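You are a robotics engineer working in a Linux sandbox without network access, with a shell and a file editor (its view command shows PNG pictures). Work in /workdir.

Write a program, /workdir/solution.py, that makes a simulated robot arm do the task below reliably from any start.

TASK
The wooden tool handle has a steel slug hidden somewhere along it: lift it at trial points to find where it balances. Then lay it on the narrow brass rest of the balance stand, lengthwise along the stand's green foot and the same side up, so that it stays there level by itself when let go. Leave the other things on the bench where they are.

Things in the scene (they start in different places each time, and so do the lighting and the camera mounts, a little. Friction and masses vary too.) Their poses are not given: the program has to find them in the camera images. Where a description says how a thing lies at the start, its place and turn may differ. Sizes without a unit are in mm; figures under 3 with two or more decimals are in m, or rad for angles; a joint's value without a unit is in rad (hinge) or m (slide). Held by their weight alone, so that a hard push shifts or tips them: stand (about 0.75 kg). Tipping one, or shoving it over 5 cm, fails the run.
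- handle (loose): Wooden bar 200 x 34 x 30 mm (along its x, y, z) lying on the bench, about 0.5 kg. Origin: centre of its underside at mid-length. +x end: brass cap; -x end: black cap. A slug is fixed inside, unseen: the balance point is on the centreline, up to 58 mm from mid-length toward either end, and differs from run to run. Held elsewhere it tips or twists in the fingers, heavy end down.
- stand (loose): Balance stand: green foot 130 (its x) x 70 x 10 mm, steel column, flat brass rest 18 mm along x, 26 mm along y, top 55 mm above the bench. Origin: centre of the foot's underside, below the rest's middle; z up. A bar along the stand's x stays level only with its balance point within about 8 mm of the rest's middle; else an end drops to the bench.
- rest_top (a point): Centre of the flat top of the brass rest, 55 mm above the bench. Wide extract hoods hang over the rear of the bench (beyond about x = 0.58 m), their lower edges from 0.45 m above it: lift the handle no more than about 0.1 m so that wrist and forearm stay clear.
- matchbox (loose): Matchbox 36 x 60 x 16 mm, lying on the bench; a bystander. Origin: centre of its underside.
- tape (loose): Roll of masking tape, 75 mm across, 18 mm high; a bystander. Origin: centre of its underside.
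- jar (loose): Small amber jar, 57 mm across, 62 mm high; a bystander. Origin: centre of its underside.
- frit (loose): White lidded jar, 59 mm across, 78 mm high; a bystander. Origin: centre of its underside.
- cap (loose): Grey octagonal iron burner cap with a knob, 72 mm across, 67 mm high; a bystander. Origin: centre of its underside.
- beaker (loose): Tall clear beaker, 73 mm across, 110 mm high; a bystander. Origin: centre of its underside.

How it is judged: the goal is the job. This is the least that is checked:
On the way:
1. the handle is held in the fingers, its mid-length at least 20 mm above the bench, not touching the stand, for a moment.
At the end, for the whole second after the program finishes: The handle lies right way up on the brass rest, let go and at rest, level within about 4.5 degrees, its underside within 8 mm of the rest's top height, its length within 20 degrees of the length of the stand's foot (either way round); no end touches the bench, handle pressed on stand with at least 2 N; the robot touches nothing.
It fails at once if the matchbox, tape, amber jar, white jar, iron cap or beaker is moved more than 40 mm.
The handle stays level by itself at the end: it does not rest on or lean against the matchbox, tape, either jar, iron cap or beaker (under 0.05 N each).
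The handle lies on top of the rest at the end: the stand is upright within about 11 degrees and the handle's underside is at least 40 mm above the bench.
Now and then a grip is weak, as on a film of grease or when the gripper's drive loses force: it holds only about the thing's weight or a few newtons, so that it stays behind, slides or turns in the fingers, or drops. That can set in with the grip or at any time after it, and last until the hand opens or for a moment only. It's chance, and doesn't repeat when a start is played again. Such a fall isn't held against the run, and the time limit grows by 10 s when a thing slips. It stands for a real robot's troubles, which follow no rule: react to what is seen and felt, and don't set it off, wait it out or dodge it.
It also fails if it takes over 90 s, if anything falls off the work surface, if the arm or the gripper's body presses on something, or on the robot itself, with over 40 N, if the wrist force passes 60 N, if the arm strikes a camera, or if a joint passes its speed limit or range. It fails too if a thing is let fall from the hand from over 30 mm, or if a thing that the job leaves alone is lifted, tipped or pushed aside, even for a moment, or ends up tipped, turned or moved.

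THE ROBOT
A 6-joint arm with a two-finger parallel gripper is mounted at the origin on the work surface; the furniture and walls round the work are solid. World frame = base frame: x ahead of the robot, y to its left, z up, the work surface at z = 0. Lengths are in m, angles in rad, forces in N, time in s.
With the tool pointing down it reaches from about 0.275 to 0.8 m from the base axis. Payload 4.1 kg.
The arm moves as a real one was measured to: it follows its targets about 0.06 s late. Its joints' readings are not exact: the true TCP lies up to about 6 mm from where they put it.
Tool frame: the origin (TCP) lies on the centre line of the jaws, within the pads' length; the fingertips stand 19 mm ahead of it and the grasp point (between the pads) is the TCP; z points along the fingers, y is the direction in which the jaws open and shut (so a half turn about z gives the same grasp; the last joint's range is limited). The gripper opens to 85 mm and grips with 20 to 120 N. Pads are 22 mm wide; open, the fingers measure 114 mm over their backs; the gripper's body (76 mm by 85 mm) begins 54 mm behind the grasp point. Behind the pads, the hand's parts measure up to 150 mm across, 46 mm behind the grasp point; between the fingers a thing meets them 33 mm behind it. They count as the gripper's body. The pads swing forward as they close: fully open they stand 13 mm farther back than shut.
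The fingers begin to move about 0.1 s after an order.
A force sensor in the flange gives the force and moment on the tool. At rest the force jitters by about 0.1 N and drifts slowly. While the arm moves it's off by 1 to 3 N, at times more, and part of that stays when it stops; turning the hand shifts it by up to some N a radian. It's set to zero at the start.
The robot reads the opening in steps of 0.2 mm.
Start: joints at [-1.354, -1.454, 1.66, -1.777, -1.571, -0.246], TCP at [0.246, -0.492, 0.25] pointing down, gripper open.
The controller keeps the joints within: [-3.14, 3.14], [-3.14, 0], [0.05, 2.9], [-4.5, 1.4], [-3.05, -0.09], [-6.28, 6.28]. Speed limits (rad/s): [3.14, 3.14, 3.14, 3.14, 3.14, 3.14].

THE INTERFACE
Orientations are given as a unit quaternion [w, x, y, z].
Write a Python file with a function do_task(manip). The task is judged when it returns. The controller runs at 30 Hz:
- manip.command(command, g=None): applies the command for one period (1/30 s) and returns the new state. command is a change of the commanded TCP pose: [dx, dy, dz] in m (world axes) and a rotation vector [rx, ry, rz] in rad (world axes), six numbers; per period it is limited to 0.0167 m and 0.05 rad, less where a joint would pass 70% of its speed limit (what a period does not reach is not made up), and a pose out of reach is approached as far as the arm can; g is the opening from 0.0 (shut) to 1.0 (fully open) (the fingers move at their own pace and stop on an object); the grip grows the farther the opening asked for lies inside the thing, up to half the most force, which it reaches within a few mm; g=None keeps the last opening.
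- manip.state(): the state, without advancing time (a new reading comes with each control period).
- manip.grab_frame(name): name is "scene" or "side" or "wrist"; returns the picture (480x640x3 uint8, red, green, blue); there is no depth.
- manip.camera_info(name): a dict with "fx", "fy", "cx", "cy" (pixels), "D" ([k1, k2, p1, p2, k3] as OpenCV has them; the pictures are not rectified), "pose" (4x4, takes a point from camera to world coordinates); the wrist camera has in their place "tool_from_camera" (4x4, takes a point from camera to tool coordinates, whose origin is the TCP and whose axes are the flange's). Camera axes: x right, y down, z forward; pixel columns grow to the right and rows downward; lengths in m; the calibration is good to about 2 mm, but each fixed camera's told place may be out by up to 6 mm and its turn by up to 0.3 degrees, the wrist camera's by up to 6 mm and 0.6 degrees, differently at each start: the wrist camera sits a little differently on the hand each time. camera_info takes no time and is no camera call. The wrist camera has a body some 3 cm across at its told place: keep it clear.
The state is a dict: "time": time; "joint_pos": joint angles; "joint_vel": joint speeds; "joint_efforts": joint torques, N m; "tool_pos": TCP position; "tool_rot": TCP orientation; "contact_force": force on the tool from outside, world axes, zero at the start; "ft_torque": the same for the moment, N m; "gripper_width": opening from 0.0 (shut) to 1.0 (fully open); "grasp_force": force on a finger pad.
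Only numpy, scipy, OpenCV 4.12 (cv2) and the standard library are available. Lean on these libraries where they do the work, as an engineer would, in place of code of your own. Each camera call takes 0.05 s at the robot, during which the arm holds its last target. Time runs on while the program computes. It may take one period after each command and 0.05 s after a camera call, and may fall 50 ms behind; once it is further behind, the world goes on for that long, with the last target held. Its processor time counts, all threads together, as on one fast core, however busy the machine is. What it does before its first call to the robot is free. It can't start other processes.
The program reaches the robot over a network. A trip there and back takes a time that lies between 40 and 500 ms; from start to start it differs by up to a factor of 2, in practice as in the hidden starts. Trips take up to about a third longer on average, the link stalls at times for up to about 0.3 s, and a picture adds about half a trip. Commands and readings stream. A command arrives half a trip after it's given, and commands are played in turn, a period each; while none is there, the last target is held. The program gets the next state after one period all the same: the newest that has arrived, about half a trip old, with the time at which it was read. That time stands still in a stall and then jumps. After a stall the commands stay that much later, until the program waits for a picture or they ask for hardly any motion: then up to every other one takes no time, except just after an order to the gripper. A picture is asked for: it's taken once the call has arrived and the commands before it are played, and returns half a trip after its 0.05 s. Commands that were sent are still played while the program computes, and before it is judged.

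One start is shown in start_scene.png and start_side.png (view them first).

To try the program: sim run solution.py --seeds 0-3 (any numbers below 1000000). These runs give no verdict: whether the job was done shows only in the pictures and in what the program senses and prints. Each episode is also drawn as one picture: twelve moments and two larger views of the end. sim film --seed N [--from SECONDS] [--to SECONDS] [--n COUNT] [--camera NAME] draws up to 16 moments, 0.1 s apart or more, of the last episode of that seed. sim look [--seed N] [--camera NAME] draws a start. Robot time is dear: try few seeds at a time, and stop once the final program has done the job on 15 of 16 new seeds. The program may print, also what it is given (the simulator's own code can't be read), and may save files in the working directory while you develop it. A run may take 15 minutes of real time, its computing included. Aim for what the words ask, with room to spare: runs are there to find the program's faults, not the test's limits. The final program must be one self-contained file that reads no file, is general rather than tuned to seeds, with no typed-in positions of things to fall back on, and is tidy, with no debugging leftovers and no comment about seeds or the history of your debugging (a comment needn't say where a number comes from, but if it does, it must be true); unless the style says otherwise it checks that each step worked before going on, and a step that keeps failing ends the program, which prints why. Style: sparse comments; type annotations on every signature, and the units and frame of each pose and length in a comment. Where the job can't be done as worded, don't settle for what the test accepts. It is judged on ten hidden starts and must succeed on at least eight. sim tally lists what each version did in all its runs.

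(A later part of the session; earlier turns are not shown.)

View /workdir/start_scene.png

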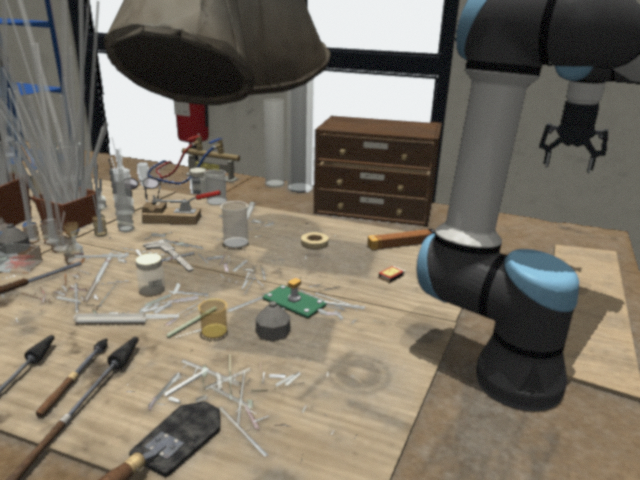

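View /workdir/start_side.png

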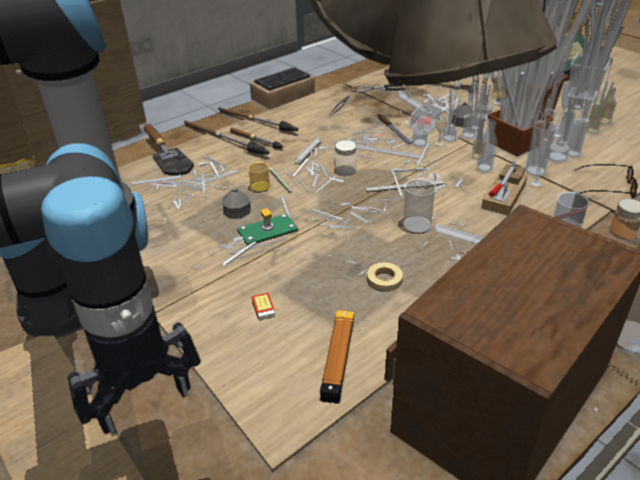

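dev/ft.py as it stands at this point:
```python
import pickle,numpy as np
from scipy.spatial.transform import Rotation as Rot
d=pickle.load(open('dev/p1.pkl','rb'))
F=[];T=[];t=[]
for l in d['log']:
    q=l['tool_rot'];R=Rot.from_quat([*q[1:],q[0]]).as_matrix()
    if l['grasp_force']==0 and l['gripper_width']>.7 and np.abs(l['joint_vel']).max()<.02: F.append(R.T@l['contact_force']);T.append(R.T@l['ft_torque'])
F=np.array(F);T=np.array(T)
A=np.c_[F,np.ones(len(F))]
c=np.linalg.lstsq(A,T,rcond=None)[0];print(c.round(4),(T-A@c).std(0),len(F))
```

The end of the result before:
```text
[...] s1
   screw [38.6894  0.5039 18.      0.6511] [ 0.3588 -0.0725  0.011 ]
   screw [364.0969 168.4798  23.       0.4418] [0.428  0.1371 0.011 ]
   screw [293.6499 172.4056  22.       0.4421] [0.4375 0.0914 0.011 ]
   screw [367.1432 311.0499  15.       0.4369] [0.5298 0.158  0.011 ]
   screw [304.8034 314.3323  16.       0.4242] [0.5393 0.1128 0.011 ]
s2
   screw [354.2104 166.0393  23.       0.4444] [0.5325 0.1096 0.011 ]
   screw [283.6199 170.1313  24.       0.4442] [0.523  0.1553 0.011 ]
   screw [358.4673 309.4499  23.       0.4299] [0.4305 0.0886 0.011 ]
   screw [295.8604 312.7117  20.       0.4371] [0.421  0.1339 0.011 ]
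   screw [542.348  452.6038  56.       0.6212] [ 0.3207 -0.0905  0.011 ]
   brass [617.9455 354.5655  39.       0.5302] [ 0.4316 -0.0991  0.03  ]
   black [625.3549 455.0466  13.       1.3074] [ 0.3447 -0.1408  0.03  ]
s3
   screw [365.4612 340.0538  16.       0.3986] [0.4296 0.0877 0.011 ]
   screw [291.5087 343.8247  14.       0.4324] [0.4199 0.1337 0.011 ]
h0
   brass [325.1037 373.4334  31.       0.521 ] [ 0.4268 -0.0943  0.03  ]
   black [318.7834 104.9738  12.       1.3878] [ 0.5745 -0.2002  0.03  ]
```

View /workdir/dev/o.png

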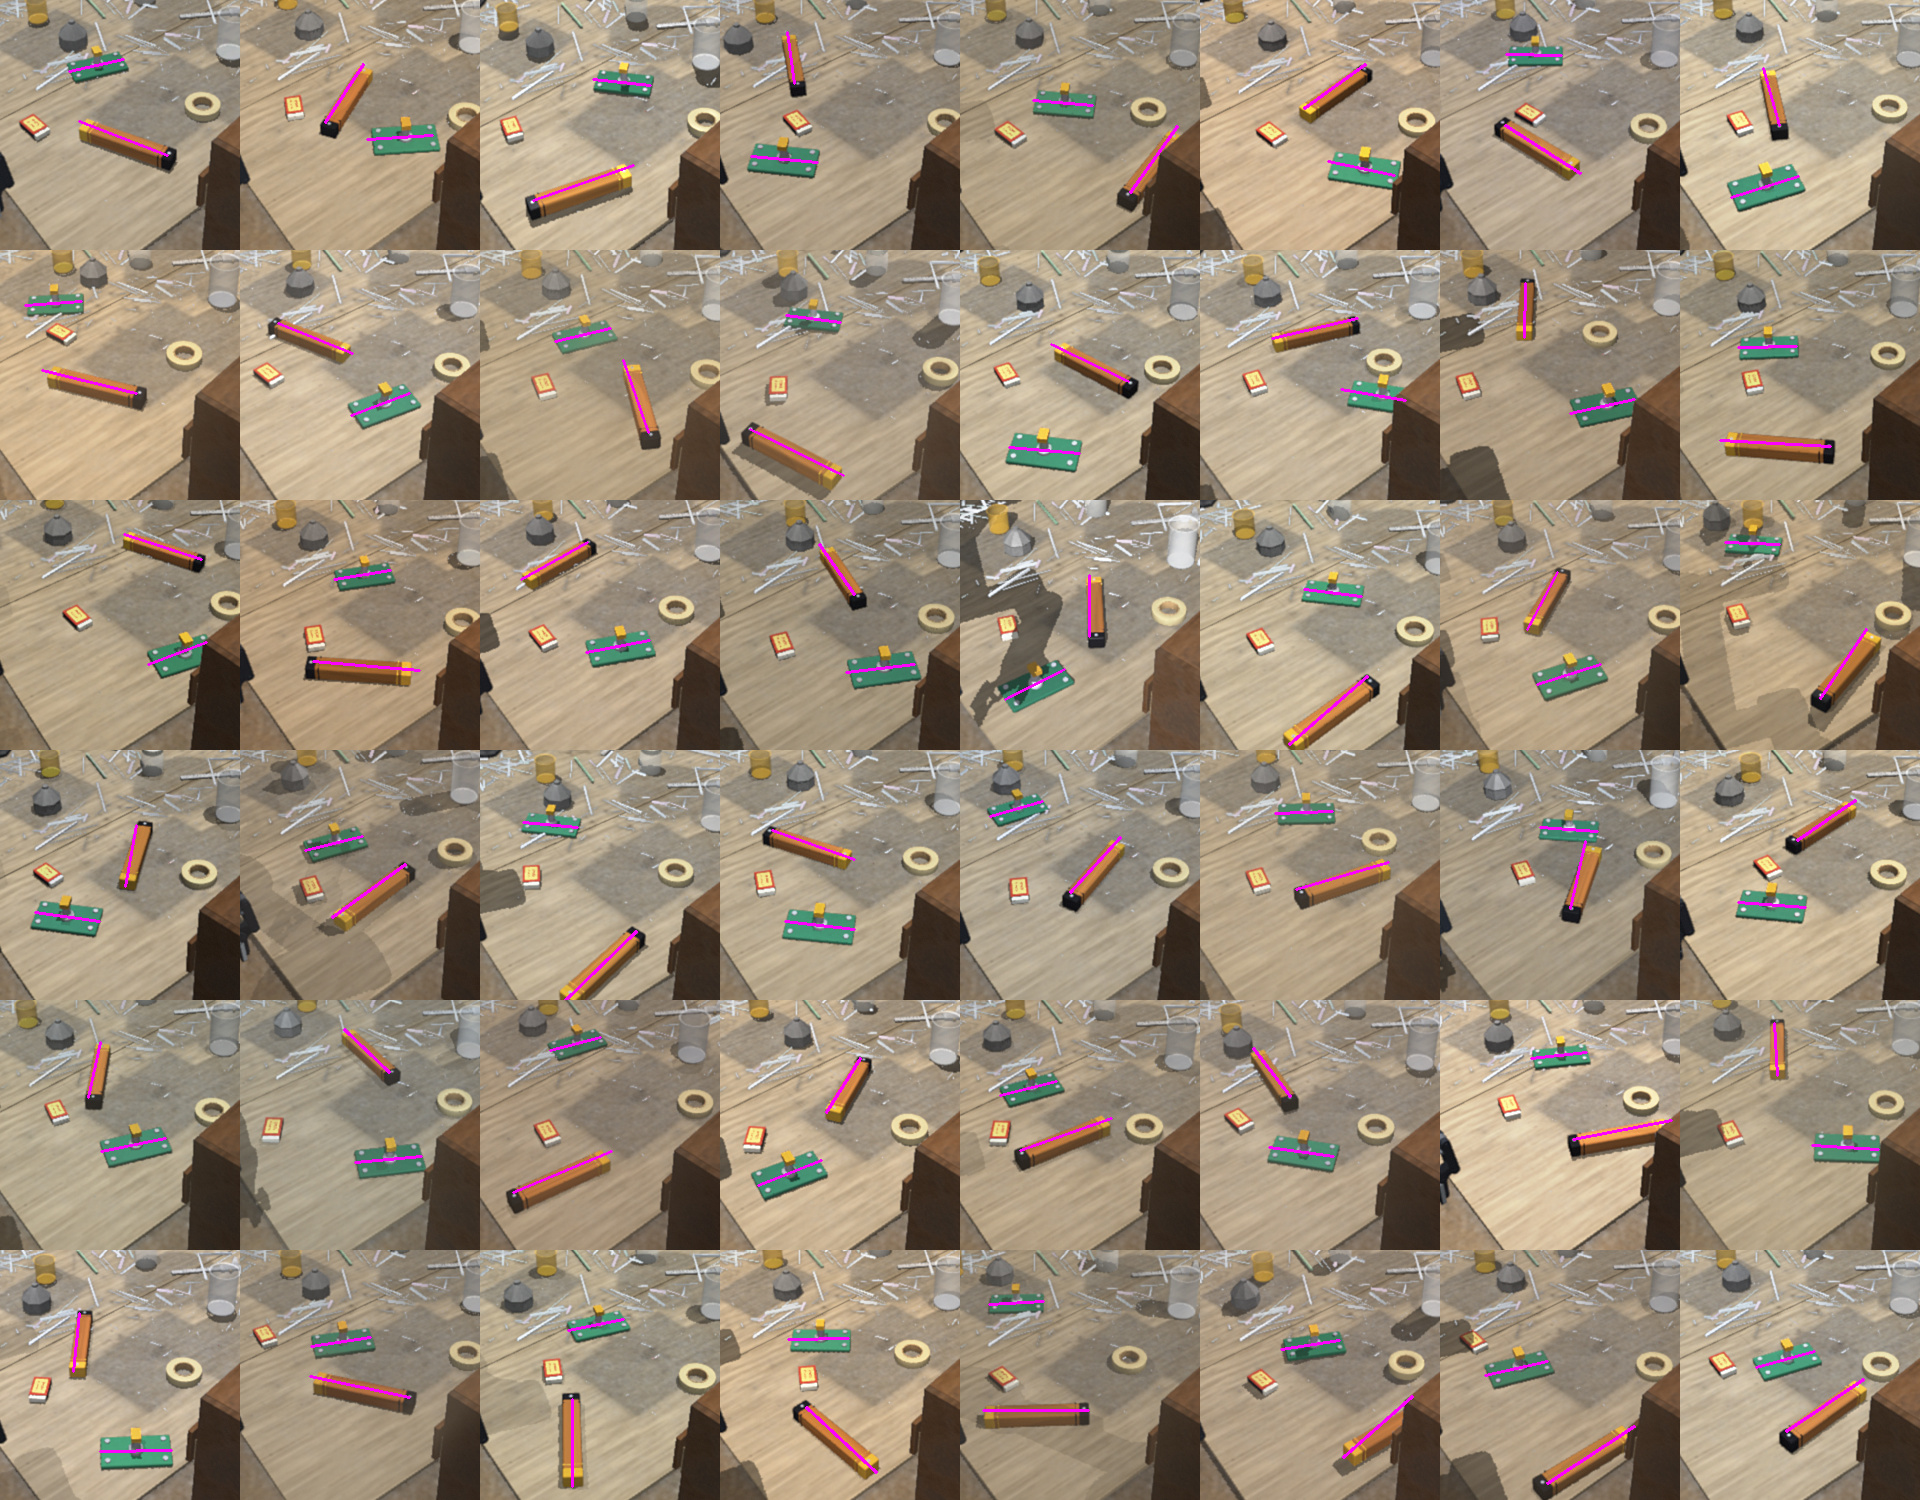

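```bash
cd /workdir; cat > solution.py <<'E'
"""Find the handle's balance point by trial lifts and lay it level on the stand's rest.

Lengths are in m, angles in rad, forces in N and times in s. A "pose" is a 4x4 matrix.
An "aim" is the TCP's (x, y, z, yaw, pitch) in the world frame; at zero pitch it points down.
"""
from __future__ import annotations

from collections.abc import Callable
from dataclasses import dataclass
from functools import cached_property
from typing import Any

import cv2
import numpy as np
from scipy.optimize import least_squares
from scipy.spatial.transform import Rotation
from scipy.stats import theilslopes

Array = np.ndarray

RATE = 30  # commands per second
GRAVITY_RANGE = (3.0, 8.0)  # N, believable weight of the handle
STROKE = 0.085  # m, full opening
SENSOR_LEVER = 0.035  # m along tool z: where the sensor's false force appears to act

LENGTH, WIDTH, HEIGHT = 0.200, 0.034, 0.030  # m, along the handle's x, y, z
BALANCE_RANGE = 0.058  # m from mid-length, along the handle's x
DOTS = {"brass": np.array([0.091, 0, HEIGHT]),  # m, handle frame: the dots on top of the caps
        "black": np.array([-0.091, 0, HEIGHT])}
FOOT = (0.130, 0.070, 0.010)  # m, along the stand's x, y, z
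REST = np.array([0, 0, 0.055])  # m, stand frame
SCREWS = np.array([[x, y, 0.0115] for x in (-0.052, 0.052) for y in (-0.023, 0.023)])  # m, stand frame

TRAVEL_Z = 0.124  # m, world z of the TCP: the handle clears the jars and the wrist the hoods
TURN_RADIUS = 0.44  # m from the base axis: the handle is turned inside it, away from the furniture
GRIP_Z = 0.027  # m, handle frame: height of the TCP in a grip
OPENING = 0.048  # m between the pads around the handle
TRIAL_LIFT = 0.008  # m, world z
SLIDE_ROOM = 0.022  # m, tool z: the most the handle can slide down the pads and still be held
MAX_GRIPS = 8

CELL = 0.004  # m
GRID = np.dstack(np.meshgrid(np.arange(0.15, 0.85, CELL), np.arange(-0.5, 0.45, CELL)))  # m, world x and y


class Failure(Exception):
    """A step cannot be done."""


class Slip(Exception):
    """The handle is no longer held as it was gripped."""


def make_pose(position: Array, yaw: float, pitch: float = 0.0, roll: float = 0.0) -> Array:
    """Pose from a position (m) and turns (rad) in the parent frame."""
    pose = np.eye(4)
    pose[:3, :3] = Rotation.from_euler("ZYX", [yaw, pitch, roll]).as_matrix()
    pose[:3, 3] = position
    return pose


def tool_pose(aim: Array) -> Array:
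    """World-from-tool pose (m) of an aim."""
    return make_pose(aim[:3], aim[3], aim[4], np.pi)


def transform(pose: Array, points: Array | list[float]) -> Array:
    """Points (m) taken from a pose's own frame to its parent frame."""
    return np.asarray(points) @ pose[:3, :3].T + pose[:3, 3]


def yaw_of(pose: Array) -> float:
    return float(np.arctan2(pose[1, 0], pose[0, 0]))


def pitch_of(pose: Array) -> float:
    return float(-np.arcsin(pose[2, 0]))


def ramp(value: Array, low: float, high: float) -> Array:
    return np.clip((value - low) / (high - low), 0, 1)


def patch(xs: Array, ys: Array, z: float) -> Array:
    """Grid of points (m, in the frame of the arguments), indexed by x, then y."""
    return np.stack(np.broadcast_arrays(xs[:, None], ys[None, :], z), axis=-1)


@dataclass
class View:
    image: Array
    info: dict[str, Any]
    mount: Array  # m, world-from-tool pose; the identity for a fixed camera
    camera: Array  # m, mount-from-camera pose

    @property
    def lens(self) -> tuple[Array, Array]:
        info = self.info
        matrix = np.array([[info["fx"], 0, info["cx"]], [0, info["fy"], info["cy"]], [0, 0, 1]])
        return matrix, np.asarray(info["D"], float)

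    def project(self, points: Array) -> Array:
        """Pixels of world points (m)."""
        local = transform(np.linalg.inv(self.mount @ self.camera), points)
        flat = np.clip(local[..., :2] / np.maximum(local[..., 2:], 1e-3), -1.5, 1.5)
        matrix, distortion = self.lens
        r2 = (flat ** 2).sum(axis=-1, keepdims=True)
        return flat * (1 + distortion[0] * r2 + distortion[1] * r2 ** 2) * matrix.diagonal()[:2] + matrix[:2, 2]

    def on_plane(self, pixel: Array, z: float) -> Array:
        """World point (m) seen at a pixel, at world height z (m)."""
        pose = self.mount @ self.camera
        ray = pose[:3, :3] @ np.append(cv2.undistortPoints(pixel.reshape(1, 1, 2), *self.lens), 1)
        return pose[:3, 3] + ray * (z - pose[2, 3]) / ray[2]

    def sample(self, layer: Array, points: Array) -> Array:
        """A layer's values at a grid of world points (m); zero outside the picture."""
        return cv2.remap(layer.astype(np.float32), self.project(points).astype(np.float32), None, cv2.INTER_LINEAR)

    def plan(self, layer: Array, z: float) -> Array:
        """A layer laid over GRID at world height z (m)."""
        return self.sample(layer, np.dstack([GRID, np.full(GRID.shape[:2], z)]))

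    @cached_property
    def colour(self) -> tuple[Array, Array, Array]:
        """Log redness, yellowness and brightness relative to the bench; shadows barely touch the first two."""
        red, green, blue = cv2.split(np.log(cv2.GaussianBlur(self.image.astype(np.float32), (0, 0), 0.8) + 6))
        layers = np.dstack([red - green, green - blue, green])
        seen = self.plan(layers, 0.0)
        return tuple(cv2.split(layers - np.median(seen[seen[..., 2] > np.log(45)], axis=0)))


def wood(view: View) -> Array:
    red, yellow, _ = view.colour
    return ramp(red + yellow, 0.2, 0.4) * ramp(red, 0.03, 0.08)


def green(view: View) -> Array:
    red, yellow, _ = view.colour
    return ramp(-red, 0.2, 0.4) * ramp(yellow, -0.25, -0.15)


def coloured(view: View) -> Array:
    red, yellow, _ = view.colour
    return cv2.medianBlur(((abs(red) > 0.2) | (yellow > 0.07)).astype(np.uint8), 5)


def bulky(view: View) -> Array:
    """Mask of what is neither bench nor stand, and broader than matchbox or tape, in a wrist view."""
    _, yellow, bright = view.colour
    grey = cv2.medianBlur(((yellow < -0.06) & (bright > -1.1)).astype(np.uint8), 5)
    mask = (coloured(view) | grey) & (green(view) < 0.5)
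    return cv2.morphologyEx(mask, cv2.MORPH_OPEN, cv2.getStructuringElement(cv2.MORPH_ELLIPSE, (65, 65)))


def search(views: list[View], feature: Callable[[View], Array], size: tuple[float, float, float]) -> Array | None:
    """Rough world pose (m) of a bar of this size (m), up to a half turn."""
    length, width, height = size
    plan = np.mean([view.plan(feature(view), 0.7 * height) for view in views], axis=0)
    x, y = np.meshgrid(*[np.arange(-28, 29) * CELL] * 2)
    best, pose = 0.25, None
    for yaw in np.radians(np.arange(-90, 90, 6)):
        along, across = x * np.cos(yaw) + y * np.sin(yaw), y * np.cos(yaw) - x * np.sin(yaw)
        flank = width / 2 + 0.022
        means = []
        for shift, half in ((0, width / 2), (flank, 0.008), (-flank, 0.008)):
            kernel = (abs(along) < length / 2) * ramp(half - abs(across - shift), -CELL / 2, CELL / 2)
            means.append(cv2.filter2D(plan, -1, (kernel / kernel.sum()).astype(np.float32)))
        _, score, _, (column, row) = cv2.minMaxLoc(means[0] - np.maximum(means[1], means[2]))
        if score > best:
            best, pose = score, make_pose(np.append(GRID[row, column], 0), yaw)
    return pose


def round_spots(layer: Array, low: float, high: float) -> list[tuple[Array, float]]:
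    """Centre and radius (pixels) of the small round peaks of a layer, sought between two of its levels."""
    params = cv2.SimpleBlobDetector_Params()
    params.minThreshold, params.maxThreshold, params.thresholdStep = 20, 240, 20
    params.blobColor, params.minArea, params.maxArea = 255, 20, 700
    params.minInertiaRatio, params.minConvexity = 0.3, 0.9
    spots = cv2.SimpleBlobDetector_create(params).detect((255 * ramp(layer, low, high)).astype(np.uint8))
    return [(np.array(spot.pt), spot.size / 2) for spot in spots]


def ring(layer: Array, centre: Array, radius: float) -> Array:
    """A layer's values on a circle (pixels)."""
    angles = np.linspace(0, 2 * np.pi, 32, endpoint=False)
    pixels = centre + radius * np.column_stack([np.cos(angles), np.sin(angles)])
    return cv2.remap(layer, pixels[None].astype(np.float32), None, cv2.INTER_LINEAR,
                     borderMode=cv2.BORDER_REPLICATE).ravel()


def find_screws(view: View, stand: Array) -> list[tuple[int, Array]]:
    """Index and pixel of each screw seen near where the stand's world pose (m) puts it."""
    red = view.colour[0]
    expected = transform(stand, SCREWS)
    found = []
    for pixel, radius in round_spots(red, -0.45, -0.1):
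        misses = np.linalg.norm(expected - view.on_plane(pixel, SCREWS[0, 2]), axis=1)
        if misses.min() < 0.02 and radius > 4 and np.mean(ring(red, pixel, 1.5 * radius) < -0.3) > 0.8:
            found.append((int(misses.argmin()), pixel))
    return found


def fit_stand(views: list[View], guess: Array, calibrate: bool) -> Array | None:
    """World pose (m) of the stand from its screws; if asked, also corrects the views' camera mount."""
    told = views[0].camera
    sightings = [(view, index, pixel) for view in views for index, pixel in find_screws(view, guess)]
    if len({index for _, index, _ in sightings}) < 2 or (calibrate and len(sightings) < 3 * len(views)):
        return None
    # Expected scatter of the stand's z (m), pitch and roll, and of the camera's place (m) and turn.
    scatter = np.array([0.003, 0.004, 0.004, *np.repeat([0.003, 0.006], 3) * (1 if calibrate else 1e-3)])

    def errors(p: Array) -> Array:
        screws = transform(make_pose(p[[0, 1, 3]], p[2], p[4], p[5]), SCREWS)
        for view in views:
            view.camera = told @ make_pose(p[6:9], *p[9:12])
        misses = [view.project(screws[index]) - pixel for view, index, pixel in sightings]
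        return np.concatenate([np.ravel(misses) / 0.3, p[3:] / scatter])

    start = np.concatenate([guess[:2, 3], [yaw_of(guess)], np.zeros(9)])
    p = least_squares(errors, start, x_scale=np.concatenate([[0.01] * 3, scatter]), loss="soft_l1").x
    if np.median(abs(errors(p)[:-9])) > 3:
        for view in views:
            view.camera = told
        return None
    return make_pose(p[[0, 1, 3]], p[2], p[4], p[5])


def find_dots(view: View) -> dict[str, Array]:
    """Pixel of the dot on each cap in view."""
    red, yellow, bright = view.colour
    candidates = {"brass": [], "black": []}
    for pixel, radius in round_spots(-yellow, -0.45, 0.0):
        if np.mean(ring(yellow, pixel, 1.8 * radius) > 0.2) > 0.8 and ring(red, pixel, 1).mean() < 0.1:
            candidates["brass"].append((pixel, radius))
    for pixel, radius in round_spots(bright, -1.3, 0.5):
        dark = ring(bright, pixel, 1.8 * radius) < ring(bright, pixel, 1).mean() - 0.6
        if dark.mean() > 0.8 and np.median(ring(yellow, pixel, 1.8 * radius)) < 0:
            candidates["black"].append((pixel, radius))
    dots = {}
    for cap, spots in candidates.items():
        wood_beside = [np.mean(ring(red, pixel, 6 * radius) > 0.2) for pixel, radius in spots]
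        if spots and max(wood_beside) > 0.1:
            dots[cap] = spots[int(np.argmax(wood_beside))][0]
    return dots


def fit_handle(sightings: list[tuple[View, str, Array]]) -> Array | None:
    """World pose (m) of the handle from the pixels of its dots."""
    ends = {cap: view.on_plane(pixel, HEIGHT) for view, cap, pixel in sightings}
    if len(ends) < 2 or len(sightings) < 3:
        return None

    def errors(p: Array) -> Array:
        pose = make_pose(p[:3], p[3], p[4])
        return np.ravel([view.project(transform(pose, DOTS[cap])) - pixel for view, cap, pixel in sightings])

    middle, axis = (ends["brass"] + ends["black"]) / 2, ends["brass"] - ends["black"]
    fit = least_squares(errors, [*middle[:2], 0, np.arctan2(axis[1], axis[0]), 0], x_scale=[0.1, 0.1, 0.1, 1, 1])
    if abs(fit.fun).max() > 2.5 or not -0.012 < fit.x[2] < 0.08:
        return None
    return make_pose(fit.x[:3], fit.x[3], fit.x[4])


def shift_in_hand(gripped: View, now: View) -> tuple[float, float] | None:
    """How far the handle has slid (m, along tool z) and tipped (rad), from its apparent width; None if gone."""
    xs, ys = np.arange(-0.03, 0.1, 0.002), np.arange(-0.024, 0.024, 0.0002)  # m, tool frame
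    top = GRIP_Z - HEIGHT  # m, tool z
    before, after = (0.0002 * view.sample(wood(view), transform(view.mount, patch(xs, ys, top))).sum(axis=1)
                     for view in (gripped, now))
    seen = (abs(before - WIDTH) < 0.004) & (after > 0.6 * WIDTH)
    if seen.sum() < 10:
        return None
    slope, slide, *_ = theilslopes((top - now.camera[2, 3]) * (before[seen] / after[seen] - 1), xs[seen])
    return float(slide), float(np.arctan(slope))


class Arm:
    def __init__(self, manip: Any) -> None:
        self.manip = manip
        self.state = manip.state()
        self.aim = np.array([*self.state["tool_pos"], yaw_of(self.pose), 0.0])  # m and rad, world
        self.wrist = manip.camera_info("wrist")
        self.camera = np.array(self.wrist["tool_from_camera"])  # m, tool-from-camera pose
        self.holding = False

    @property
    def pose(self) -> Array:
        """World-from-tool pose (m) as last read."""
        pose = make_pose(self.state["tool_pos"], 0.0)
        pose[:3, :3] = Rotation.from_quat(self.state["tool_rot"], scalar_first=True).as_matrix()
        return pose

    @property
    def opening(self) -> float:
        """Gap between the pads (m)."""
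        return self.state["gripper_width"] * STROKE

    def step(self, aim: Array, opening: float | None = None) -> None:
        """One period toward a world aim (m, rad) and an opening (m)."""
        turn = Rotation.from_matrix(tool_pose(aim)[:3, :3] @ tool_pose(self.aim)[:3, :3].T).as_rotvec()
        self.state = self.manip.command(np.concatenate([aim[:3] - self.aim[:3], turn]),
                                        None if opening is None else opening / STROKE)
        self.aim = np.array(aim)
        if self.holding and self.opening < WIDTH - 0.008:
            self.holding = False
            raise Slip("the handle fell from the fingers")

    def near_yaw(self, yaw: float) -> float:
        """The same world yaw (rad), least far to turn to within the last joint's range."""
        options = [yaw + 2 * np.pi * turns for turns in range(-2, 3)]
        return min((option for option in options if abs(option) < 5.3), key=lambda option: abs(option - self.aim[3]))

    def move(self, aim: Array, speed: float = 0.28) -> None:
        """Go straight to a world aim (m, rad) at up to this speed (m/s)."""
        start, change = self.aim, aim - self.aim
        cruise = max(np.linalg.norm(change[:3]) / speed, np.linalg.norm(change[3:]) / 1.25)
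        easing = np.hanning(12 if self.holding else 9)
        rates = np.convolve(np.ones(max(1, int(np.ceil(cruise * RATE)))), easing[1:-1])
        force = self.state["contact_force"]
        for share in np.cumsum(rates) / rates.sum():
            self.step(start + share * change)
            if np.linalg.norm(self.state["contact_force"] - force) > 30:
                self.aim_back(start)
                raise Failure("the hand ran into something")

    def aim_back(self, start: Array) -> None:
        """Retreat a little toward the world aim (m, rad) that a move began at."""
        way = start - self.aim
        for _ in range(8):
            self.step(self.aim + way * min(1 / 8, 0.005 / max(np.linalg.norm(way[:3]), 0.2 * abs(way[3]), 1e-6)))

    def move_z(self, z: float, speed: float = 0.15) -> None:
        """Go to world height z (m) at up to this speed (m/s)."""
        self.move(np.array([*self.aim[:2], z, *self.aim[3:]]), speed)

    def settle(self) -> None:
        """Wait until the readings show the arm at rest at its aim."""
        calm = 0
        for _ in range(2 * RATE):
            self.step(self.aim)
            miss = np.linalg.inv(tool_pose(self.aim)) @ self.pose
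            arrived = np.linalg.norm(miss[:3, 3]) < 0.0012 and Rotation.from_matrix(miss[:3, :3]).magnitude() < 0.01
            calm = calm + 1 if arrived and abs(self.state["joint_vel"]).max() < 0.015 else 0
            if calm == 2:
                return
        raise Failure("the arm did not reach its target")

    def look(self) -> View:
        self.settle()
        image = self.manip.grab_frame("wrist")
        self.step(self.aim)
        return View(image, self.wrist, self.pose, self.camera)

    def look_fixed(self) -> list[View]:
        infos = {name: self.manip.camera_info(name) for name in ("side", "scene")}
        return [View(self.manip.grab_frame(name), info, np.eye(4), np.array(info["pose"]))
                for name, info in infos.items()]

    def load(self, count: int) -> Array:
        """Mean downward force (N, world) and moment about tool y (N m) over this many fresh readings."""
        readings = {}
        while len(readings) < count:
            self.step(self.aim)
            to_tool = self.pose[:3, :3].T
            force, moment = to_tool @ self.state["contact_force"], to_tool @ self.state["ft_torque"]
            readings[self.state["time"]] = (-self.state["contact_force"][2], moment[1] - SENSOR_LEVER * force[0])
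        return np.mean(list(readings.values()), axis=0)

    def close(self) -> None:
        gaps = {}
        for _ in range(3 * RATE):
            self.step(self.aim, 0.0)
            gaps[self.state["time"]] = self.opening
            recent = list(gaps.values())[-5:]
            if len(recent) == 5 and max(recent) < OPENING - 0.005 and np.ptp(recent) < 0.0005:
                break
        if abs(self.opening - WIDTH) > 0.005:
            raise Slip(f"the fingers stopped at {1000 * self.opening:.0f} mm")
        self.holding = True

    def open(self) -> None:
        """Open to OPENING, gently."""
        self.holding = False
        gap = self.opening  # m
        for _ in range(3 * RATE):
            gap = min(gap + 0.002, OPENING)
            self.step(self.aim, gap)
            if self.opening > OPENING - 0.002:
                return
        raise Failure("the fingers did not open")

    def touch_down(self, lowest: float) -> bool:
        """Lower until something bears the handle's weight, at most to this world z (m)."""
        self.settle()
        hanging = self.load(4)[0]
        sag = self.aim[2] - self.state["tool_pos"][2]  # m
        # The aim stays this little below the last reading (m), which bounds the force however late readings come.
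        lead = np.clip(0.0045 * (self.aim[:2] @ self.aim[:2]), 0.0007, 0.0013)
        deadline = self.state["time"] + 25
        while self.state["time"] < deadline:
            aim, z = self.aim.copy(), self.state["tool_pos"][2]
            if hanging + self.state["contact_force"][2] > 3.0:
                aim[2] = max(aim[2], z - 0.0001)
                self.step(aim)
                self.load(9)
                if hanging - self.load(4)[0] > 2.5:
                    return True
            elif z < lowest:
                return False
            else:
                aim[2] = min(aim[2], max(z + sag - lead, aim[2] - 0.0004))
                self.step(aim)
        raise Failure("the handle could not be lowered")


@dataclass
class Grip:
    aim: Array  # m and rad, world: where the handle was gripped
    point: float  # m, handle x of the TCP
    sign: float  # +1 if tool x runs along handle x, else -1
    view: View  # the handle in the fingers, before it was lifted
    tare: Array  # Arm.load with the hand empty
    balance: float = 0.0  # m, tool x of the balance point


class Job:
    def __init__(self, manip: Any) -> None:
        self.arm = Arm(manip)
        self.trials: list[float] = []  # m, handle x of the balance point, as each trial lift gave it
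        self.grips = 0
        self.stand = np.eye(4)  # m, world pose
        self.stand_views: list[View] = []
        self.handle_views: list[View] = []

    def say(self, text: str) -> None:
        print(f"{self.arm.state['time']:5.1f} s  {text}")

    def run(self) -> None:
        stand, guess = self.find_roughly()
        self.survey_stand(stand)
        handle = self.locate_handle(guess)
        while not self.is_balanced(handle):
            if self.grips and np.linalg.norm(handle[:2, 3] - self.stand[:2, 3]) < 0.2:
                self.check_stand()
            try:
                guess = self.place(self.pick_at_balance(handle))
            except Slip as slip:
                self.say(f"slip: {slip}")
                guess = None
            self.arm.open()
            self.arm.move(np.array([*self.arm.aim[:2], TRAVEL_Z, self.arm.aim[3], 0.0]), 0.12)
            handle = self.locate_handle(guess)
        self.say("done: the handle lies level on the rest")

    def find_roughly(self) -> tuple[Array, Array]:
        """World poses (m) of stand and handle from the fixed cameras."""
        for _ in range(3):
            views = self.arm.look_fixed()
            stand, handle = search(views, green, FOOT), search(views, wood, (0.9 * LENGTH, WIDTH, HEIGHT))
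            if stand is not None and handle is not None:
                return stand, handle
        raise Failure(f"the {'stand' if stand is None else 'handle'} was not found")

    def survey_stand(self, guess: Array) -> None:
        """Measure the stand, near this world pose (m), from three turns of the hand: the camera's error cancels."""
        arm = self.arm
        for turns in ((0, -1, -2), (-2, -1, 0)):
            views = []
            for turn in turns:
                arm.move(np.array([*guess[:2, 3], TRAVEL_Z, yaw_of(guess) + turn * np.pi / 2, 0.0]))
                views.append(arm.look())
            stand = fit_stand(views, guess, calibrate=True)
            if stand is not None:
                self.stand, self.stand_views, arm.camera = stand, views, views[0].camera
                self.say(f"stand at {stand[:3, 3].round(4)} m, yaw {yaw_of(stand):.3f} rad")
                return
            closer = search(views, green, FOOT)
            guess = guess if closer is None else closer
        raise Failure("the stand could not be measured")

    def check_stand(self) -> None:
        """Measure the stand again, from beside it, in case the handle has knocked it."""
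        arm = self.arm
        inward = -np.sign(self.stand[1, 3])
        for offset in (0.06 * inward, -0.03 * inward):  # m, stand y
            arm.move(np.array([*transform(self.stand, [0, offset, 0])[:2], TRAVEL_Z, arm.aim[3], 0.0]))
            view = arm.look()
            for guess in (self.stand, search([view], green, FOOT)):
                stand = None if guess is None else fit_stand([view], guess, calibrate=False)
                if stand is not None:
                    moved = np.linalg.norm(stand[:2, 3] - self.stand[:2, 3])
                    if moved > 0.002 or abs(stand[:3, 0] @ self.stand[:3, 1]) > 0.05:
                        self.stand = stand
                    self.say(f"the stand has moved {1000 * moved:.1f} mm")
                    return
        raise Failure("the stand could not be measured again")

    def facing(self, handle: Array) -> float:
        """+1 or -1: the way along the handle (world pose, m) that puts the camera on the base's side."""
        return -1.0 if handle[:2, 0] @ handle[:2, 3] > 0 else 1.0

    def locate_handle(self, guess: Array | None) -> Array:
        """World pose (m) of the handle, measured from above a guess at it, or wherever it is found."""
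        arm, size = self.arm, (0.9 * LENGTH, WIDTH, HEIGHT)
        for _ in range(3):
            if guess is None:
                guess = search([arm.look()], wood, size)
            if guess is None:
                guess = search(arm.look_fixed(), wood, size)
            if guess is None:
                continue
            on_stand = guess[2, 3] > REST[2] / 2
            sign = np.sign(guess[:3, 0] @ arm.pose[:3, 0]) if on_stand else self.facing(guess)
            yaw = arm.near_yaw(yaw_of(guess) + (sign < 0) * np.pi)
            self.handle_views, sightings = [], []
            for offset in (0.02, -0.02, -0.055, 0.06):  # m, along tool x from mid-length
                arm.move(np.array([*transform(guess, [sign * offset, 0, 0])[:2], TRAVEL_Z, yaw, 0.0]))
                view = arm.look()
                self.handle_views.append(view)
                sightings += [(view, cap, pixel) for cap, pixel in find_dots(view).items()]
                handle = fit_handle(sightings)
                if handle is not None:
                    self.say(f"handle at {handle[:3, 3].round(4)} m, yaw {yaw_of(handle):.3f} rad, "
                             f"pitch {pitch_of(handle):.3f} rad")
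                    return handle
            guess = search(self.handle_views, wood, size)
        raise Failure("the handle was not found right way up")

    def is_balanced(self, handle: Array) -> bool:
        """Whether the handle, at this world pose (m), lies level on the rest and along the foot."""
        rest = transform(np.linalg.inv(handle) @ self.stand, REST)  # m, handle frame
        return bool(abs(pitch_of(handle)) < np.radians(4) and abs(rest[2]) < 0.007
                    and abs(rest[0]) < BALANCE_RANGE + 0.012 and abs(rest[1]) < 0.012
                    and abs(handle[:3, 0] @ self.stand[:3, 0]) > np.cos(np.radians(12)))

    def free_point(self, handle: Array, wanted: float) -> float:
        """Handle x (m) nearest the wanted one with room for the fingers beside the handle (world pose, m)."""
        masks = [coloured(view) for view in self.handle_views]
        beside = np.concatenate([np.arange(-0.044, -0.022, 0.002), np.arange(0.024, 0.046, 0.002)])  # m, handle y

        def cost(point: float) -> float:
            zone = transform(handle, patch(point + np.arange(-0.016, 0.017, 0.002), beside, 0.016))
            blocked = np.min([view.sample(mask, zone) for view, mask in zip(self.handle_views, masks)], axis=0)
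            return blocked.mean() + abs(point - wanted)

        return float(min(np.clip(wanted + 0.004 * np.arange(-10, 11), -0.065, 0.065), key=cost))

    def grip(self, handle: Array, point: float) -> Grip:
        """Grip the handle (world pose, m) at this handle x (m)."""
        arm = self.arm
        self.grips += 1
        if self.grips > MAX_GRIPS:
            raise Failure(f"the handle was not balanced after {MAX_GRIPS} grips")
        sign = self.facing(handle)
        aim = np.array([*transform(handle, [point, 0, GRIP_Z]),
                        arm.near_yaw(yaw_of(handle) + (sign < 0) * np.pi), sign * pitch_of(handle)])
        above = np.array([*transform(handle, [point, 0, GRIP_Z + 0.03]), *aim[3:]])
        arm.step(arm.aim, OPENING)
        arm.move(np.array([*above[:2], arm.aim[2], *aim[3:]]), 0.15)
        arm.move(above, 0.15)
        arm.move(aim, 0.08)
        arm.settle()
        tare = arm.load(20)
        arm.close()
        return Grip(aim, point, sign, arm.look(), tare)

    def pick_at_balance(self, handle: Array) -> Grip:
        """Lift the handle (world pose, m) at trial points until two lifts agree; keep hold of it."""
        arm = self.arm
        if abs(pitch_of(handle)) > np.radians(4):
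            return self.pick_leaning(handle)
        handle = make_pose(handle[:3, 3], yaw_of(handle))
        while True:
            wanted = self.trials[-1] if self.trials else 0.0
            if len(self.trials) == 1 and abs(wanted) < 0.002:
                wanted += 0.004
            grip = self.grip(handle, self.free_point(handle, wanted))
            arm.move_z(grip.aim[2] + TRIAL_LIFT, 0.04)
            arm.settle()
            weight, moment = arm.load(22) - grip.tare
            self.check_hold(grip, 0.002, 0.03)
            grip.balance = -moment / max(weight, 1.0)
            balance = grip.point + grip.sign * grip.balance
            if not GRAVITY_RANGE[0] < weight < GRAVITY_RANGE[1] or abs(balance) > BALANCE_RANGE + 0.012:
                self.put_back(grip, 0.0)
                raise Slip(f"the lift gave {weight:.1f} N and {moment:.2f} N m")
            self.say(f"lifted at {1000 * grip.point:.1f} mm: {weight:.2f} N, balance point {1000 * balance:.1f} mm")
            agreed = bool(self.trials) and abs(balance - self.trials[-1]) < 0.005
            self.trials.append(balance)
            if agreed:
                return grip
            self.put_back(grip, 0.0)
            arm.move_z(grip.aim[2] + 0.03)

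    def pick_leaning(self, handle: Array) -> Grip:
        """Pick up the handle (world pose, m) from where it has fallen against something."""
        if not self.trials or abs(pitch_of(handle)) > np.radians(40):
            raise Failure("the handle leans and cannot be picked up")
        grip = self.grip(handle, self.free_point(handle, self.trials[-1]))
        grip.balance = grip.sign * (self.trials[-1] - grip.point)
        return grip

    def check_hold(self, grip: Grip, max_slide: float, max_tip: float) -> None:
        """Put the handle back if it has slid (m, tool z) or tipped (rad) in the fingers by more than this."""
        shift = shift_in_hand(grip.view, self.arm.look())
        if shift is None:
            self.put_back(grip, 0.08)
            raise Slip("the handle is not seen in the fingers")
        slide, tip = shift
        self.say(f"in the fingers: slid {1000 * slide:.1f} mm, tipped {tip:.3f} rad")
        if slide > max_slide or abs(tip) > max_tip:
            self.put_back(grip, slide + (LENGTH / 2 + abs(grip.point)) * np.sin(abs(tip)))
            raise Slip("the handle moved in the fingers")

    def put_back(self, grip: Grip, droop: float) -> None:
        """Lay the handle down where it was gripped; its lowest point hangs this much (m, world z) too low."""
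        arm = self.arm
        if np.linalg.norm(arm.aim[:2] - grip.aim[:2]) > 0.005:
            self.carry(grip.aim)
        slow_from = grip.aim[2] + max(SLIDE_ROOM, droop + 0.01)
        if arm.aim[2] > slow_from:
            arm.move_z(slow_from, 0.08)
        arm.touch_down(grip.aim[2] - 0.003)
        arm.open()

    def carry(self, aim: Array) -> None:
        """Take the handle to above a world aim (m, rad), turning it only near the base."""
        arm = self.arm
        start, end = (np.array([*place[:2], TRAVEL_Z, *place[3:]]) for place in (arm.aim, aim))
        stops = [end]
        if abs(end[3] - start[3]) > 0.15:
            inner = [np.array([*stop[:2] * min(1, TURN_RADIUS / np.hypot(*stop[:2])), *stop[2:]])
                     for stop in (start, end)]
            stops = [*inner, end]
        for stop in stops:
            if not np.allclose(stop, arm.aim):
                arm.move(stop, 0.2)

    def placing_aim(self, grip: Grip) -> Array:
        """World aim (m, rad) that lays the balance point on the rest, whichever way round has more room."""
        masks = [bulky(view) for view in self.stand_views]
        rest = transform(self.stand, REST)
        middle = -grip.sign * grip.point  # m, tool x of mid-length

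        def cost(aim: Array) -> float:
            outline = transform(tool_pose(aim), patch(middle + np.linspace(-0.11, 0.11, 45),
                                                      np.linspace(-0.028, 0.028, 12), GRIP_Z))
            blocked = np.max([view.sample(mask, outline) for view, mask in zip(self.stand_views, masks)], axis=0)
            reach = np.linalg.norm(outline[..., :2], axis=-1).max()
            return 100 * blocked.mean() + 20 * reach + 0.2 * abs(aim[3] - self.arm.aim[3])

        aims = []
        for turn in (0, np.pi):
            yaw = self.arm.near_yaw(yaw_of(self.stand) + turn)
            position = rest + [-grip.balance * np.cos(yaw), -grip.balance * np.sin(yaw), GRIP_Z]
            aims.append(np.array([*position, yaw, 0.0]))
        return min(aims, key=cost)

    def place(self, grip: Grip) -> Array:
        """Lay the held handle on the rest; returns the world pose (m) it should then have."""
        arm = self.arm
        aim = self.placing_aim(grip)
        arm.move_z(TRAVEL_Z, 0.12)
        self.carry(aim)
        self.check_hold(grip, 0.012, 0.07)
        weight, moment = arm.load(15) - grip.tare
        self.say(f"over the rest: {weight:.2f} N, offset {-1000 * moment / weight:.1f} vs {1000 * grip.balance:.1f} mm")
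        arm.move_z(aim[2] + SLIDE_ROOM, 0.08)
        if not arm.touch_down(aim[2] - 0.008):
            self.say("no firm contact with the rest")
        self.say(f"set down {1000 * (arm.aim[2] - aim[2]):.1f} mm above the expected height")
        middle = transform(tool_pose(aim), [-grip.sign * grip.point, 0, GRIP_Z])
        return make_pose(middle, aim[3] + (grip.sign < 0) * np.pi)


def do_task(manip: Any) -> None:
    job = Job(manip)
    try:
        job.run()
    except Failure as failure:
        job.say(f"giving up: {failure}")
E
cat > dev/rec_tail.py <<'E'


_do = do_task
def do_task(manip):
    import pickle, traceback
    log=[];pics=[]
    class M:
        def state(s): return manip.state()
        def camera_info(s,n): return manip.camera_info(n)
        def command(s,c,g=None):
            c,g=HOOK(c,g,log)
            st=manip.command(c,g); log.append(dict(st,c=np.array(c),g=g)); return st
        def grab_frame(s,n):
            im=manip.grab_frame(n); pics.append((n,im,len(log))); return im
    info={n:manip.camera_info(n) for n in('scene','side','wrist')}
    tag='%06d'%(int(abs(info['side']['pose'][0][3])*1e9)%1000000)
    print('tag',tag)
    try: _do(M())
    except Exception: print(traceback.format_exc()[-700:])
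    finally: pickle.dump(dict(log=log,pics=pics,info=info),open(f'/workdir/dev/rec/{tag}.pkl','wb'))
def HOOK(c,g,log): return c,g
E
mkdir -p dev/rec
cat > dev/t3.py <<'E'
import sys;sys.path.insert(0,'.')
from solution import *
import pickle,time
np.set_printoptions(precision=4,suppress=True,linewidth=150)
d=pickle.load(open('dev/p1.pkl','rb'));V=[]
for t,n,im,s in d['pics']:
    T=np.eye(4);T[:3,:3]=Rotation.from_quat(s['tool_rot'],scalar_first=True).as_matrix();T[:3,3]=s['tool_pos']
    V.append(View(im,d['info']['wrist'],T,d['info']['wrist']['tool_from_camera']))
print([p[0] for p in d['pics']])
t=time.time()
g=make_pose([.476,.12,0],.17)
print([len(find_screws(v,g)) for v in V[1:4]])
S=fit_stand(V[1:4],g,True);print(S,np.linalg.inv(d['info']['wrist']['tool_from_camera'])@V[1].camera,time.time()-t)
for v in V[1:4]: print([v.project(transform(S,SCREWS[i]))-p for i,p in find_screws(v,g)])
for v in V: v.camera=V[1].camera
t=time.time();sg=[(v,c,p) for v in(V[0],V[4]) for c,p in find_dots(v).items()];print([x[1:] for x in sg]);H=fit_handle(sg);print(H,time.time()-t)
print([v.project(transform(H,DOTS[c]))-p for v,c,p in sg])
for a,b in((6,7),(6,9),(6,10),(6,5),(12,13),(12,15),(12,16)): print(shift_in_hand(V[a],V[b]))
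t=time.time();o=[np.hstack([v.image[...,::-1],cv2.cvtColor(coloured(v)*255,8),cv2.cvtColor(bulky(v)*255,8)]) for v in (V[0],V[1],V[2],V[4])];print(time.time()-t)
cv2.imwrite('dev/o.png',cv2.resize(np.vstack(o),None,fx=.6,fy=.6))
E
python3 dev/t3.py
```

View /workdir/dev/o.png

```text
['h1', 's1', 's2', 's3', 'h0', 'open', 'closed', 'lifted', 'lifted', 'lifted2', 'low', 'open', 'closed', 'lifted', 'lifted', 'lifted2', 'low']
[4, 4, 4]
[[ 0.979  -0.2037  0.0003  0.4803]
 [ 0.2037  0.979  -0.      0.1233]
 [-0.0003  0.0001  1.      0.0011]
 [ 0.      0.      0.      1.    ]] [[ 1.     -0.0018  0.0063 -0.0025]
 [ 0.0019  1.     -0.0059 -0.0021]
 [-0.0062  0.006   1.      0.0006]
 [ 0.      0.      0.      1.    ]] 0.16490530967712402
[array([0.0255, 0.0025]), array([0.0157, 0.0714]), array([-0.023 , -0.0363]), array([-0.02  , -0.0266])]
[array([ 0.0397, -0.092 ]), array([ 0.1073, -0.0672]), array([ 0.1147, -0.0487]), array([-0.0193, -0.0006])]
[array([-0.0194,  0.032 ]), array([-0.0976,  0.074 ]), array([ 0.0057, -0.0012]), array([-0.096,  0.056])]
[('brass', array([467.666 , 256.7084])), ('black', array([189.1634, 263.0996])), ('brass', array([325.1408, 374.3849])), ('black', array([318.7366, 104.99  ]))]
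[[-0.8109 -0.5851 -0.0096  0.5044]
 [ 0.585  -0.811   0.0069 -0.1483]
 [-0.0118  0.      0.9999 -0.0005]
 [ 0.      0.      0.      1.    ]] 0.07202935218811035
[array([ 0.9432, -0.7146]), array([-0.0877, -0.2337]), array([-0.8431, -0.2583]), array([-0.2172, -0.5397])]
(3.455410166988538e-05, -0.006638158401662007)
(6.575444660522866e-05, -0.007203796946535664)
(-7.773491449555133e-05, 0.00426802423390303)
(-6.143006239164568e-05, -0.014012553620070003)
(-3.4400904816131222e-06, -0.0030888708027861193)
(6.670364729870752e-05, -0.003366188141312304)
(-2.3150368202119402e-05, 0.0014474600185676095)
0.12924933433532715
```

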